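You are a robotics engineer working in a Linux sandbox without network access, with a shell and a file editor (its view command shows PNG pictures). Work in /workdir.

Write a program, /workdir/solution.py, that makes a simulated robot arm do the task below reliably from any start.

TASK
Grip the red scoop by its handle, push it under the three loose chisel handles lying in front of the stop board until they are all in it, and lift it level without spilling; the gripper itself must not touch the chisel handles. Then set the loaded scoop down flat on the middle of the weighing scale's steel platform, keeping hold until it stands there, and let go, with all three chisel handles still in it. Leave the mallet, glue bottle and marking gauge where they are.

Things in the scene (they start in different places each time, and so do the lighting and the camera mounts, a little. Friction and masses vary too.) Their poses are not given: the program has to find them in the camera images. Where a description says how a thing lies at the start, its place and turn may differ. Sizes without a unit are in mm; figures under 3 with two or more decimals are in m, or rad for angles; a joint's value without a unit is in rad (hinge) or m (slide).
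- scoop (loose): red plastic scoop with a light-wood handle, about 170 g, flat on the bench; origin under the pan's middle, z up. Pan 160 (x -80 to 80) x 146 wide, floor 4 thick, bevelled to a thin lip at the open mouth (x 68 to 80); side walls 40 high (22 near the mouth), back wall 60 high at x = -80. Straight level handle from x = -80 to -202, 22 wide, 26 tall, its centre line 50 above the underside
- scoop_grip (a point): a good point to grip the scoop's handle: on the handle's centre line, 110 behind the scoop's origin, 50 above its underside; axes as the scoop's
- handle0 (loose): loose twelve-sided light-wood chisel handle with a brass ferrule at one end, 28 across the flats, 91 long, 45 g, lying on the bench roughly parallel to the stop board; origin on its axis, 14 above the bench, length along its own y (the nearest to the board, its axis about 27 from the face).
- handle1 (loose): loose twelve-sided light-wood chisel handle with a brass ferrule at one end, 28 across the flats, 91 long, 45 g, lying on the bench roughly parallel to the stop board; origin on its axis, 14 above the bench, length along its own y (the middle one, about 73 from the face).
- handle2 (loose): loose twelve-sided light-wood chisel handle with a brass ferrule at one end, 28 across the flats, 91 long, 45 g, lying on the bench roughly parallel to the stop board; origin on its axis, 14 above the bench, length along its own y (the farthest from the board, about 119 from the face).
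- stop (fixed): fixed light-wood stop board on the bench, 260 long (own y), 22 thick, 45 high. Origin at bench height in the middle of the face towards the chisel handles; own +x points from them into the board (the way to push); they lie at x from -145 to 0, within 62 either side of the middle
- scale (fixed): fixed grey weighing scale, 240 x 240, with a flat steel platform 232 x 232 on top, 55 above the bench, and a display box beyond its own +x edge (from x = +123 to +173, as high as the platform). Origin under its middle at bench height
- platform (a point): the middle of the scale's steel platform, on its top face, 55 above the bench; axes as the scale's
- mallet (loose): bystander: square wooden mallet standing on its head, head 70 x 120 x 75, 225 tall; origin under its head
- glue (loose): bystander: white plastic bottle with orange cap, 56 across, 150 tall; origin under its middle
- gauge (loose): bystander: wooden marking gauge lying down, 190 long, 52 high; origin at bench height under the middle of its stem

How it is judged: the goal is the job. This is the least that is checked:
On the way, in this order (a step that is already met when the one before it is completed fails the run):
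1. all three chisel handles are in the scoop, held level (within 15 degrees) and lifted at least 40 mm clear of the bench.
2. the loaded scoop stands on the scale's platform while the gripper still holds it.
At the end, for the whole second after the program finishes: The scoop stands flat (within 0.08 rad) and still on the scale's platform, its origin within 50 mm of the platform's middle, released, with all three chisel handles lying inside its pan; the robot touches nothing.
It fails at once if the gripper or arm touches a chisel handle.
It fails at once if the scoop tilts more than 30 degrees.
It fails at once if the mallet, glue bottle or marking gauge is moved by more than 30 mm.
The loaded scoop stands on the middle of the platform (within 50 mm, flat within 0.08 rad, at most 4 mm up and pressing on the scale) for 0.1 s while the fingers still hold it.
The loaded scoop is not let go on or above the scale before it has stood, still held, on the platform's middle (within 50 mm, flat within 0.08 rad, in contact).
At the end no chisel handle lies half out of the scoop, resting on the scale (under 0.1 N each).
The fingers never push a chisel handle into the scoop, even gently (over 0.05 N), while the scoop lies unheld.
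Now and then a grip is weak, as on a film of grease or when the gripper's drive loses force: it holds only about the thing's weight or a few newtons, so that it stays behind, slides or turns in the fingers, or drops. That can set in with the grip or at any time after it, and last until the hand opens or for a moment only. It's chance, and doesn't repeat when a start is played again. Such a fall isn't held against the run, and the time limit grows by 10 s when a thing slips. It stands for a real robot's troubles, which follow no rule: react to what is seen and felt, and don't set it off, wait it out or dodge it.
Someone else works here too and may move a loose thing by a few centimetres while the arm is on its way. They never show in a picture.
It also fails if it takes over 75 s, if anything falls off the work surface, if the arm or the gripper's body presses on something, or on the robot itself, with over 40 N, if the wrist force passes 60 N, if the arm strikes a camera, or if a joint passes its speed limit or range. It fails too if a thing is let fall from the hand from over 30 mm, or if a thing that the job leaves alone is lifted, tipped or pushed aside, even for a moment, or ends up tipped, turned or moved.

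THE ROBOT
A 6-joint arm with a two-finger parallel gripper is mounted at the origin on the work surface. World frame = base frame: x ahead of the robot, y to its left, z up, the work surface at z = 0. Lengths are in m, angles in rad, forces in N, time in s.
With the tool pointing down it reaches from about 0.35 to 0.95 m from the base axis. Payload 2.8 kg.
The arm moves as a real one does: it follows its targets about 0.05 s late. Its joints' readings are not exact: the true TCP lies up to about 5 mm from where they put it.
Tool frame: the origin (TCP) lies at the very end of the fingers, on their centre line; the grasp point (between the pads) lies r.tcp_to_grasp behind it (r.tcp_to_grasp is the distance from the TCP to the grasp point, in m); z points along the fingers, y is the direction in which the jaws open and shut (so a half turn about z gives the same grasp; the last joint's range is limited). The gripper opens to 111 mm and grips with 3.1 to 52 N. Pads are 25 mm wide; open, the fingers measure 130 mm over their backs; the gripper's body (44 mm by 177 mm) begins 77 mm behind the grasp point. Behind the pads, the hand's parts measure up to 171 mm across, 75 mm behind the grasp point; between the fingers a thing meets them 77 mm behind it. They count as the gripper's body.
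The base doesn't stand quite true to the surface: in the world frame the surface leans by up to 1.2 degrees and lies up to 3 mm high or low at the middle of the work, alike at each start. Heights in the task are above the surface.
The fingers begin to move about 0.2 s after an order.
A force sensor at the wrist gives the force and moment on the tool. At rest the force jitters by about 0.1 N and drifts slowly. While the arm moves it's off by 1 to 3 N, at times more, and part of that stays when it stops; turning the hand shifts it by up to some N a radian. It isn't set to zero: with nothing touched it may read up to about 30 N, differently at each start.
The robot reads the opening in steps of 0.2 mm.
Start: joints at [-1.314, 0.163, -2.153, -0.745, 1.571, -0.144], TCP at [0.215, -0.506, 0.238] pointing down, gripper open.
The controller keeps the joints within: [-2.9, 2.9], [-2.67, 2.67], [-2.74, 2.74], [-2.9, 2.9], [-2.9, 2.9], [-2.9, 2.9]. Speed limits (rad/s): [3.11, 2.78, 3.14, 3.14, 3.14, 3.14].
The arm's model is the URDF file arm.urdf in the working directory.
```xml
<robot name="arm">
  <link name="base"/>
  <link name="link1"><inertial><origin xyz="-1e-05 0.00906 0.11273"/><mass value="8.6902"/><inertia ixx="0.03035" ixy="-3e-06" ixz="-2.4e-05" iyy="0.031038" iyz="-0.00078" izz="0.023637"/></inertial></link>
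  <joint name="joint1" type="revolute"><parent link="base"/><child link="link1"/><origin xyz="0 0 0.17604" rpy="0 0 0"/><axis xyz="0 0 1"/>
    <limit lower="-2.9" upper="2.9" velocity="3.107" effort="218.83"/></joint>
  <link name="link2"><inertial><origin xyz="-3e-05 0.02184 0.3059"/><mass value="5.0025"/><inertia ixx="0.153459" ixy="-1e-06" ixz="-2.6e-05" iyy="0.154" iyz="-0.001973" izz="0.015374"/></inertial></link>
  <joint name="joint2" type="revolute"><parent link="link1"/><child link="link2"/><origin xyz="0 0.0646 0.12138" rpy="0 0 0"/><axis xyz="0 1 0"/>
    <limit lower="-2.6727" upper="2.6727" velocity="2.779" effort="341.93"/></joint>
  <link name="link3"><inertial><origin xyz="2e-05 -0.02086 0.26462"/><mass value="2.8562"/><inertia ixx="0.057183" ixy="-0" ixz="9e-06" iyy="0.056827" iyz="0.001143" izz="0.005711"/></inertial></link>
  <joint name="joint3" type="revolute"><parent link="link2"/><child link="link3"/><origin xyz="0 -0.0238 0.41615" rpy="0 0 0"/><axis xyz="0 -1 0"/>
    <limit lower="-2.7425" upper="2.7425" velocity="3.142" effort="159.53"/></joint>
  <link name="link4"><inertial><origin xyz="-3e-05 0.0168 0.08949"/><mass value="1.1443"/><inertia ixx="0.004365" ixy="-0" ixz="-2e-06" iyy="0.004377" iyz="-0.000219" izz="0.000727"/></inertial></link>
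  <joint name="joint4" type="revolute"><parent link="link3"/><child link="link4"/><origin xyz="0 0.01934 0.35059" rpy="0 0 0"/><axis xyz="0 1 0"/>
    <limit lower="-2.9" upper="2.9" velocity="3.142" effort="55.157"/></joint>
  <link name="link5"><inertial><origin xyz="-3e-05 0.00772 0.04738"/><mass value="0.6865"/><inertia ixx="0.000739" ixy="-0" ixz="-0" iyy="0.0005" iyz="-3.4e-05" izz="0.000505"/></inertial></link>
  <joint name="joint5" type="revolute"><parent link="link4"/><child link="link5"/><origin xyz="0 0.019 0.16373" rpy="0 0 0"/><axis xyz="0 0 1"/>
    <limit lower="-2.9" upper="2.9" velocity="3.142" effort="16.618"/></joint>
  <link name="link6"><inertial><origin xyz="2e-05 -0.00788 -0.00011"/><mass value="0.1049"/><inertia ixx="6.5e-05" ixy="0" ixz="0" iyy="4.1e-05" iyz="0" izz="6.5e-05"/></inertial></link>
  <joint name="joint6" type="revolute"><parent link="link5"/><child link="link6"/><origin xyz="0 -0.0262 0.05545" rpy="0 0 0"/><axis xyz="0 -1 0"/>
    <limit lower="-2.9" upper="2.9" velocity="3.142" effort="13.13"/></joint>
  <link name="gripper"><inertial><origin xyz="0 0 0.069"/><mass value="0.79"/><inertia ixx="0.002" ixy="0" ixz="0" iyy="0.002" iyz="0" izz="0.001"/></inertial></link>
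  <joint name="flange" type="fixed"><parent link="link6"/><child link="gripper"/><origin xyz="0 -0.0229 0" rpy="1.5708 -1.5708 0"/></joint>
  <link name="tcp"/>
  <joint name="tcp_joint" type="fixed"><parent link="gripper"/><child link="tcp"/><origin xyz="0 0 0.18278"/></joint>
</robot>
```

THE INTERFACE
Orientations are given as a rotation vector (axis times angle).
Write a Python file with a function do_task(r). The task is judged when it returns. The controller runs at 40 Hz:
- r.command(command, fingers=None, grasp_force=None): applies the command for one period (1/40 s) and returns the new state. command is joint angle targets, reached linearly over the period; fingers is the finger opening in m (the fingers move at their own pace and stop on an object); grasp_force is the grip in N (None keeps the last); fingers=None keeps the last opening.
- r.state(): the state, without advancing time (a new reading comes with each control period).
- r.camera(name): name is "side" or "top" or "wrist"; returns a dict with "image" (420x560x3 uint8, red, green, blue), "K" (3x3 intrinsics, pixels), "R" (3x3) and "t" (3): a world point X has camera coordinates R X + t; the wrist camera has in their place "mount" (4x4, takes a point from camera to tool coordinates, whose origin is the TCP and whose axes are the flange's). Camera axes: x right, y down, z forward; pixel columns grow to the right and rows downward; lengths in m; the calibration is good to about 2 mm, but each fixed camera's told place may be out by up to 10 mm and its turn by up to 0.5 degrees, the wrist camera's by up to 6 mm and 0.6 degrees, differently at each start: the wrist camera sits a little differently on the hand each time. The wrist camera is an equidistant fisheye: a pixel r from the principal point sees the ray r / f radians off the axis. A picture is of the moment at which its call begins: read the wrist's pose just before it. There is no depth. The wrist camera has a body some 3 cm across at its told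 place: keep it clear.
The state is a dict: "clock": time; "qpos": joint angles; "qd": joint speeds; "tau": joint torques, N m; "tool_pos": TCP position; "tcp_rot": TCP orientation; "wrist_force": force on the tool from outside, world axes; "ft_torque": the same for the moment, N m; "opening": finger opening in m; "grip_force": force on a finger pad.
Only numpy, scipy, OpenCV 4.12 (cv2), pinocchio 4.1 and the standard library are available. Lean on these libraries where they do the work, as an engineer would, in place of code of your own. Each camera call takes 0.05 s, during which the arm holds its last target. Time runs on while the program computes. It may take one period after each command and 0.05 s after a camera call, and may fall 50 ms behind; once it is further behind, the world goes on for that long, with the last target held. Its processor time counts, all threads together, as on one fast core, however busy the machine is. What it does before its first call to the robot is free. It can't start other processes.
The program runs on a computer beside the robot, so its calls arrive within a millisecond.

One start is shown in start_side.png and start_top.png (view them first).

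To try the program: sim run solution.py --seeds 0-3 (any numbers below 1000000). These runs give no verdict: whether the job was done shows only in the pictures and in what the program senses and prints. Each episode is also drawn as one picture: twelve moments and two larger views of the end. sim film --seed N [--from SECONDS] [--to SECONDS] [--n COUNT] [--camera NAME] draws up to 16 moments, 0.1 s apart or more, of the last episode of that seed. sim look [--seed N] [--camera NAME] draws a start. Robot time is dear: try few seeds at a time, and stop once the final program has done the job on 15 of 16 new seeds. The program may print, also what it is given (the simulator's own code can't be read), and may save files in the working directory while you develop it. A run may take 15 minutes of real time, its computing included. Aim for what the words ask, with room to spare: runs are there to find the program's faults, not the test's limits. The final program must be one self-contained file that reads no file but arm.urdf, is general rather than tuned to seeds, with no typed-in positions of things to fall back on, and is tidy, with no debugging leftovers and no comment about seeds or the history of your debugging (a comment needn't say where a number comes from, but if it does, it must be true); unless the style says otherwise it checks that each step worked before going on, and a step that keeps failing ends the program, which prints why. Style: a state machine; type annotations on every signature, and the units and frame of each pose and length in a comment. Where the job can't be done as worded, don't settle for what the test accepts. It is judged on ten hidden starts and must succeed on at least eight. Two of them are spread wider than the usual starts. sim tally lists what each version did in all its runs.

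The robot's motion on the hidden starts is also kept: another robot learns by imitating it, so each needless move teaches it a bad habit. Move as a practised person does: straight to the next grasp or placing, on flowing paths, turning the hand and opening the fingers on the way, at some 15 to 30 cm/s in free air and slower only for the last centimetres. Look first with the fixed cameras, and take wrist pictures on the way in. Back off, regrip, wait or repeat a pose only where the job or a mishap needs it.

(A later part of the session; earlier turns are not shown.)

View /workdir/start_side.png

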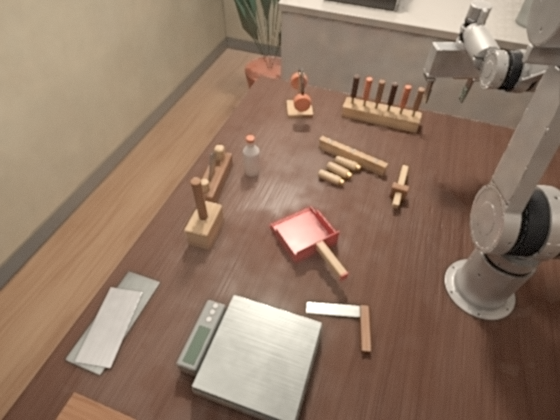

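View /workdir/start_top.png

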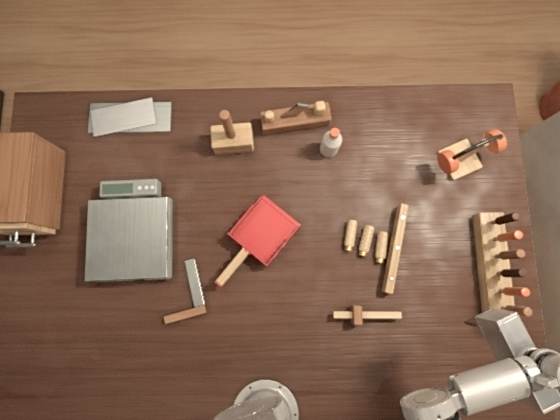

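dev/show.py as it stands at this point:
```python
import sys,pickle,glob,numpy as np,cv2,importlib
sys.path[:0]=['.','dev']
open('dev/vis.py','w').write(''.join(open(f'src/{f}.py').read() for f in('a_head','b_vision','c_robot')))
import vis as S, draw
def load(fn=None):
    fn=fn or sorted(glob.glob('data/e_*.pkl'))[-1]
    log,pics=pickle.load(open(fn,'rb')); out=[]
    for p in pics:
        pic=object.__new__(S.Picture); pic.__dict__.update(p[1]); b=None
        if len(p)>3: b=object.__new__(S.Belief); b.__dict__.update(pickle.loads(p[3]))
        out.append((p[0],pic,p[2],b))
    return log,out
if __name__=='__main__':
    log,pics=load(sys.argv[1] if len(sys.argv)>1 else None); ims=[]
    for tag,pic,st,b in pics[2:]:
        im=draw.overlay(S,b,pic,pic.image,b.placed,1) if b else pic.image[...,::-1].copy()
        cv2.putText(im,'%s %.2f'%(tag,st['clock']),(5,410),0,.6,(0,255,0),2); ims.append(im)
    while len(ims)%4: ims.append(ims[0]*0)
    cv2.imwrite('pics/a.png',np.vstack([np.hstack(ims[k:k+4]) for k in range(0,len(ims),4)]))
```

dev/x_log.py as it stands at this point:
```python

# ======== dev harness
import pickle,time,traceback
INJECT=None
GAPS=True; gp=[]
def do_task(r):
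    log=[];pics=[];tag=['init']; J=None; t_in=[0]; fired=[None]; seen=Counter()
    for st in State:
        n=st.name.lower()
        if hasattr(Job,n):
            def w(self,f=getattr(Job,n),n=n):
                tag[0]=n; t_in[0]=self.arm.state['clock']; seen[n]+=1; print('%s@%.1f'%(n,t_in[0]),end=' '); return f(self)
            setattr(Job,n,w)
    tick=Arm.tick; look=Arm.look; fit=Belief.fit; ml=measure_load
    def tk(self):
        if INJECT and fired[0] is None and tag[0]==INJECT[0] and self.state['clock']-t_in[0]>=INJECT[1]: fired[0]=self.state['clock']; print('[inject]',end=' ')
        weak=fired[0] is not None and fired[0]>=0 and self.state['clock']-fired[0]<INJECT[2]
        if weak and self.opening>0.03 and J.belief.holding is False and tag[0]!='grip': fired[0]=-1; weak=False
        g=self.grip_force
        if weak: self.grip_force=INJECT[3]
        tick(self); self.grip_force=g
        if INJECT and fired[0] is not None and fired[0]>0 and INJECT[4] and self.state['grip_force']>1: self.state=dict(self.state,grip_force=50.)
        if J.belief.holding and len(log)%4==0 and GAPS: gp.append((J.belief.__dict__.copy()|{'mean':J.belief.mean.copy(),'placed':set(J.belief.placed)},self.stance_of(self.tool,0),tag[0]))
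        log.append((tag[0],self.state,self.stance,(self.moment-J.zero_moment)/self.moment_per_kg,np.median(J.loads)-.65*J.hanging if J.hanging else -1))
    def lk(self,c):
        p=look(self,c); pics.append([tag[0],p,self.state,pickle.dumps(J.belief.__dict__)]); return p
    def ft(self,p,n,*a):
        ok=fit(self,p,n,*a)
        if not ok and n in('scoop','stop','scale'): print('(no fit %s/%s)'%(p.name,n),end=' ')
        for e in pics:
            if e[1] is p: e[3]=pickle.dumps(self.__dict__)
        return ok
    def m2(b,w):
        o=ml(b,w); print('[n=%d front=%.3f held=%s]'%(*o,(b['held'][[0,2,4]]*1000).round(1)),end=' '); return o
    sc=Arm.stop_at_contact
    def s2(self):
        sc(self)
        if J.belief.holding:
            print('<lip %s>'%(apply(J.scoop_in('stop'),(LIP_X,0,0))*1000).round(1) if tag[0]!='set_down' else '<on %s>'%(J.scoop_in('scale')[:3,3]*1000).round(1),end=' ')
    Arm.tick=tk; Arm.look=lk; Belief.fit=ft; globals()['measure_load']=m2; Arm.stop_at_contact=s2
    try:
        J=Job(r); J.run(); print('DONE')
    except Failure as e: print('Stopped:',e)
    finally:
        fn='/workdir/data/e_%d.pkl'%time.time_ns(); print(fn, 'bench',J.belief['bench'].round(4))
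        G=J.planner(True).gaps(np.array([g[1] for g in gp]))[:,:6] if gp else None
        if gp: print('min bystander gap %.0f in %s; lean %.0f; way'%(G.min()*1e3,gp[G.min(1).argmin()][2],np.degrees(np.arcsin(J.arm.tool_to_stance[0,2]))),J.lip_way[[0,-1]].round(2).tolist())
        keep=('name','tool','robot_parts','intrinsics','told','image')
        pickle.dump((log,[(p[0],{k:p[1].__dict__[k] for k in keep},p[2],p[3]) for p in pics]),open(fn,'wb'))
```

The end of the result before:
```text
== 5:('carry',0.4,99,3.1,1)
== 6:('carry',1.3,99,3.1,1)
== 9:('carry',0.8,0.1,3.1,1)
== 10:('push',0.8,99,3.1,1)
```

```bash
cd /workdir; ps aux | tail -15 | cut -c1-200; ls; sim tally | tail -6; ls -t data/e_* pics/film* | head
```

```text
agent    15852  0.0  0.0   6568  3880 ?        S    07:45   0:00 bash /dev/fd/3
agent    15853  0.0  0.0   6052  3136 ?        S    07:45   0:00 bash /dev/fd/3
agent    15855 33.3  0.0   7112  4216 ?        R    07:45   0:00 ps aux
agent    15856  0.0  0.0   7696  3312 ?        S    07:45   0:00 tail -15
agent    15857  0.0  0.0   7696  3304 ?        S    07:45   0:00 cut -c1-200
root     17781  0.0  0.0      0     0 ?        I    07:17   0:00 [kworker/u16:5-ext4-rsv-conversion]
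root     18950  0.0  0.0      0     0 ?        I    07:25   0:00 [kworker/u16:0-ext4-rsv-conversion]
root     27850  0.0  0.0      0     0 ?        I    07:35   0:00 [kworker/3:1-cgroup_pidlist_destroy]
root     29631  0.0  0.0      0     0 ?        I    07:36   0:00 [kworker/0:1-cgroup_pidlist_destroy]
root     32244  0.0  0.0      0     0 ?        I    07:36   0:00 [kworker/2:0-cgroup_pidlist_destroy]
root     32251  0.0  0.0      0     0 ?        I    07:36   0:00 [kworker/1:0-mm_percpu_wq]
root     32254  0.0  0.0      0     0 ?        I    07:36   0:00 [kworker/u16:3-events_unbound]
arm.urdf
data
dev
exp.py
pics
solution.py
src
start_side.png
start_top.png
version 7, exp.py: 4 runs, on seeds 0-3; peak wrist force 12 N, highest fall 0 mm, largest shift of a thing to be left alone 0 mm
version 8, exp.py: 4 runs, on seeds 0-3; peak wrist force 46 N, highest fall 23 mm, largest shift of a thing to be left alone 0 mm
version 9, exp.py: 4 runs, on seeds 1,4,24,26; peak wrist force 18 N, highest fall 0 mm, largest shift of a thing to be left alone 0 mm
version 10, exp.py: 4 runs, on seeds 7,24,28,39; peak wrist force 15 N, highest fall 29 mm, largest shift of a thing to be left alone 0 mm
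version 11, exp.py: 4 runs, on seeds 7,16,28,33; peak wrist force 15 N, highest fall 0 mm, largest shift of a thing to be left alone 0 mm
The program as it stands hasn't run.
pics/film_65_33.png
pics/film_65_28.png
pics/film_65_16.png
pics/film_65_7.png
data/e_1799221433176676744.pkl
data/e_1799221405665042686.pkl
data/e_1799221403548668158.pkl
data/e_1799221403323902252.pkl
pics/film_61_39.png
pics/film_61_28.png
```

```bash
cd /workdir; cat > dev/inj.sh <<'E'
#!/bin/bash
# usage: inj.sh "seed:INJECT" ...
cd /workdir; k=0
for a in "$@"; do k=$((k+1)); sed "s/^INJECT=None/INJECT=${a#*:}/" exp.py > inj$k.py; sim run inj$k.py --seeds ${a%%:*} > inj$k.log 2>&1 & done
wait
k=0; for a in "$@"; do k=$((k+1)); echo "== $a"; cut -c1-1200 inj$k.log; rm inj$k.py inj$k.log; done
E
sleep 150; sim tally | tail -6; ls -t data/e_* pics/film* | head
```

```text
version 11, exp.py: 4 runs, on seeds 7,16,28,33; peak wrist force 15 N, highest fall 0 mm, largest shift of a thing to be left alone 0 mm
version 12, inj1.py: 1 runs, on seeds 5; peak wrist force 9 N, highest fall 33 mm, largest shift of a thing to be left alone 0 mm
version 13, inj2.py: 1 runs, on seeds 6; peak wrist force 15 N, highest fall 25 mm, largest shift of a thing to be left alone 0 mm
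version 14, inj4.py: 1 runs, on seeds 10; peak wrist force 17 N, highest fall 5 mm, largest shift of a thing to be left alone 0 mm
version 15, inj3.py: 1 runs, on seeds 9; peak wrist force 10 N, highest fall 23 mm, largest shift of a thing to be left alone 0 mm
The program as it stands hasn't run.
pics/film_66_9.png
data/e_1799221616575664997.pkl
pics/film_69_10.png
data/e_1799221599333685119.pkl
pics/film_68_6.png
data/e_1799221585373364235.pkl
pics/film_67_5.png
data/e_1799221566829089374.pkl
pics/film_65_33.png
pics/film_65_28.png
```

```bash
cd /workdir; cat > dev/tags.py <<'E'
import sys; sys.path.insert(0,'dev')
import show
for f in sys.argv[1:]:
    log,p=show.load(f); print(f,*['%s@%.1f'%(l[0],l[1]['clock']) for i,l in enumerate(log) if i==0 or log[i-1][0]!=l[0]],'end %.1f'%log[-1][1]['clock'])
E
python dev/tags.py $(ls data/e_* | tail -4)
```

View /workdir/pics/film_68_6.png

```text
data/e_1799221566829089374.pkl reach@0.5 grip@4.0 line_up@4.8 push@6.6 lift@8.8 carry@10.4 recover@10.8 grip@12.4 line_up@13.1 push@14.0 lift@15.6 carry@17.1 set_down@19.4 release@20.6 end 21.7
data/e_1799221585373364235.pkl reach@0.5 grip@4.0 line_up@4.8 push@6.8 lift@9.0 carry@10.6 recover@11.8 grip@13.7 line_up@14.7 recover@14.7 grip@15.8 line_up@16.7 push@17.6 lift@20.7 carry@22.3 set_down@24.8 release@25.9 end 26.9
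data/e_1799221599333685119.pkl reach@0.4 grip@3.7 line_up@4.4 recover@4.5 grip@5.6 line_up@6.3 push@9.1 lift@11.5 recover@13.1 grip@14.8 line_up@15.5 push@16.5 lift@17.9 recover@18.4 grip@19.2 line_up@19.9 push@20.7 lift@21.3 carry@22.9 set_down@25.4 release@26.3 end 27.3
data/e_1799221616575664997.pkl reach@0.6 grip@4.4 line_up@5.1 recover@5.6 grip@6.9 line_up@7.6 push@9.3 lift@11.9 carry@13.5 recover@14.3 grip@16.1 line_up@16.9 push@17.7 lift@20.0 carry@21.6 set_down@23.8 release@25.0 end 26.1
```

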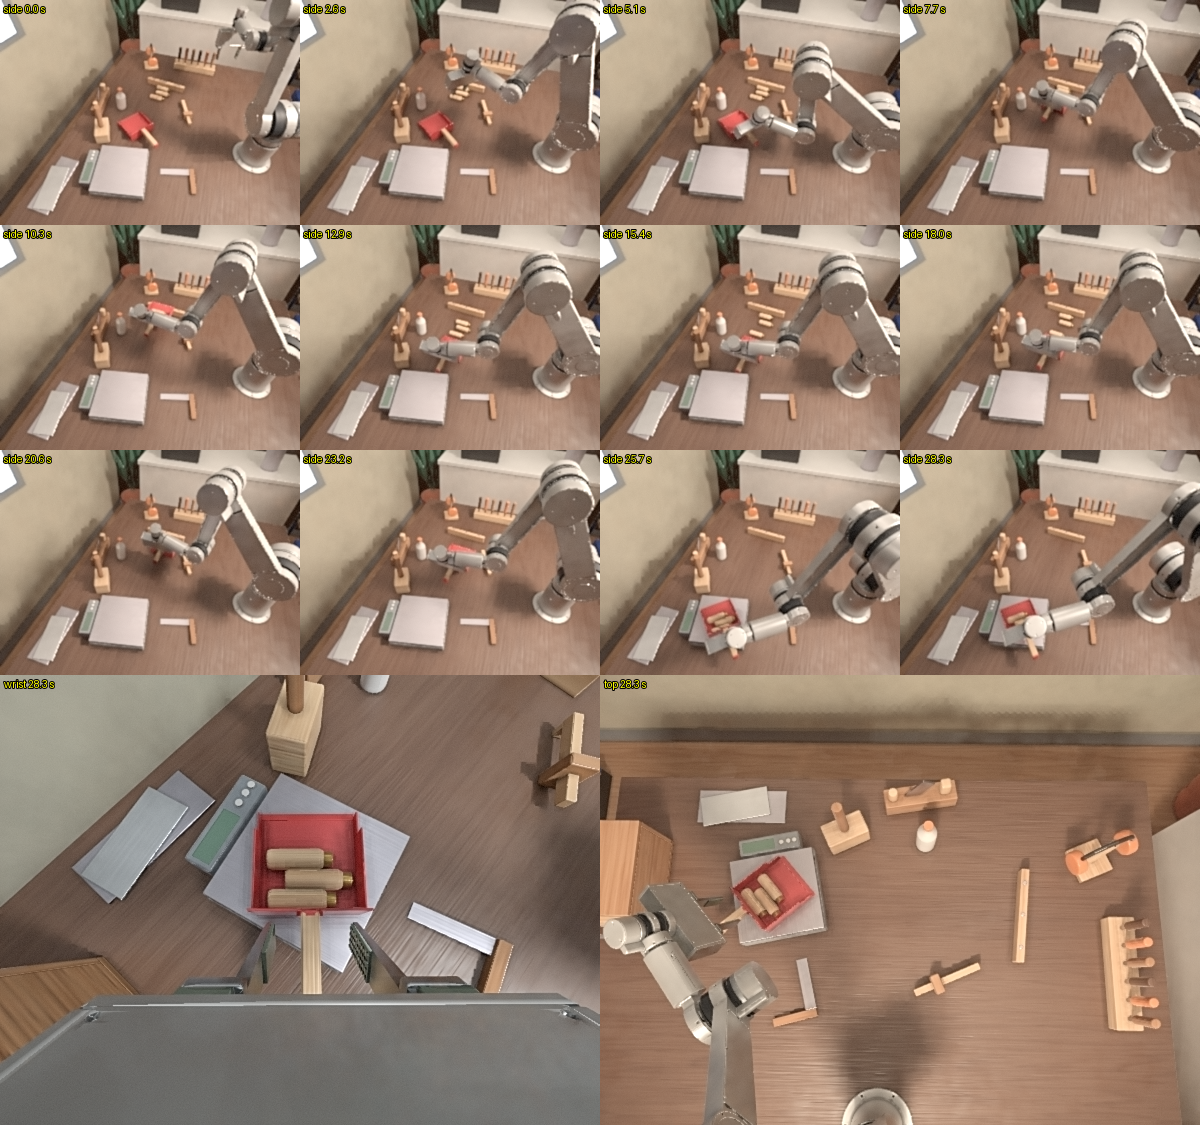

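```bash
cd /workdir; python - <<'E'
import sys; sys.path.insert(0,'dev')
import show,numpy as np
for f,ts in (('1799221585373364235',[14.7]),('1799221599333685119',[4.5,18.4]),('1799221616575664997',[5.6,14.3])):
  log,p=show.load('data/e_%s.pkl'%f)
  for t in ts:
    L=[l for l in log if t-.25<l[1]['clock']<t+.3]
    print(f,t); print(' ',*['%s%.0f/%.2f'%(l[0][0],l[1]['grip_force'],l[3]) for l in L])
E
python dev/show.py data/e_1799221616575664997.pkl; python -c "
import cv2;i=cv2.imread('pics/a.png');cv2.imwrite('pics/a.png',i[420*3:420*5])"
```

View /workdir/pics/a.png

```text
1799221585373364235 14.7
  l12/0.04 r12/-0.02 r12/0.02 r12/0.03 r12/0.03 r12/0.03 r12/0.04 r12/0.04 r12/0.04 r12/0.03 r12/0.04 r12/0.04 r12/0.03
1799221599333685119 4.5
  g49/0.15 l49/0.15 l49/0.08 l28/0.00 r12/-0.00 r6/0.01 r5/0.00 r4/-0.05 r4/-0.04 r4/-0.02 r4/-0.05 r4/-0.05 r4/-0.04 r4/-0.04 r4/-0.04 r4/-0.04
1799221599333685119 18.4
  l50/-0.29 l50/-0.28 l50/-0.09 l50/0.18 l50/0.38 l50/0.28 l50/0.33 l50/0.33 l29/-0.00 r19/-0.00 r50/0.11 r50/0.16 r50/0.15 r50/0.25 r50/1.96 r50/1.68 r50/0.97 r50/1.24 r50/1.11 r50/1.15 r50/1.04
1799221616575664997 5.6
  l50/0.09 l50/0.09 l50/0.09 l50/0.10 l50/0.10 l50/0.10 l50/0.14 l50/0.08 r50/0.08 r50/0.11 r50/-0.68 r50/-0.62 r50/-0.43 r50/-0.42 r50/-0.37 r50/-0.28 r50/-0.32 r50/-0.55 r50/-0.56 r50/-0.49
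1799221616575664997 14.3
  c50/0.30 c50/0.31 c50/0.30 c50/0.30 c50/0.29 c50/0.29 c50/0.30 c50/0.29 c50/0.06 c50/0.08 r50/0.08 r50/0.08 r50/0.53 r50/0.01 r50/0.09 r50/0.02 r50/0.05 r50/0.02 r50/0.02 r50/0.05 r50/-0.01 r50/-0.05
```

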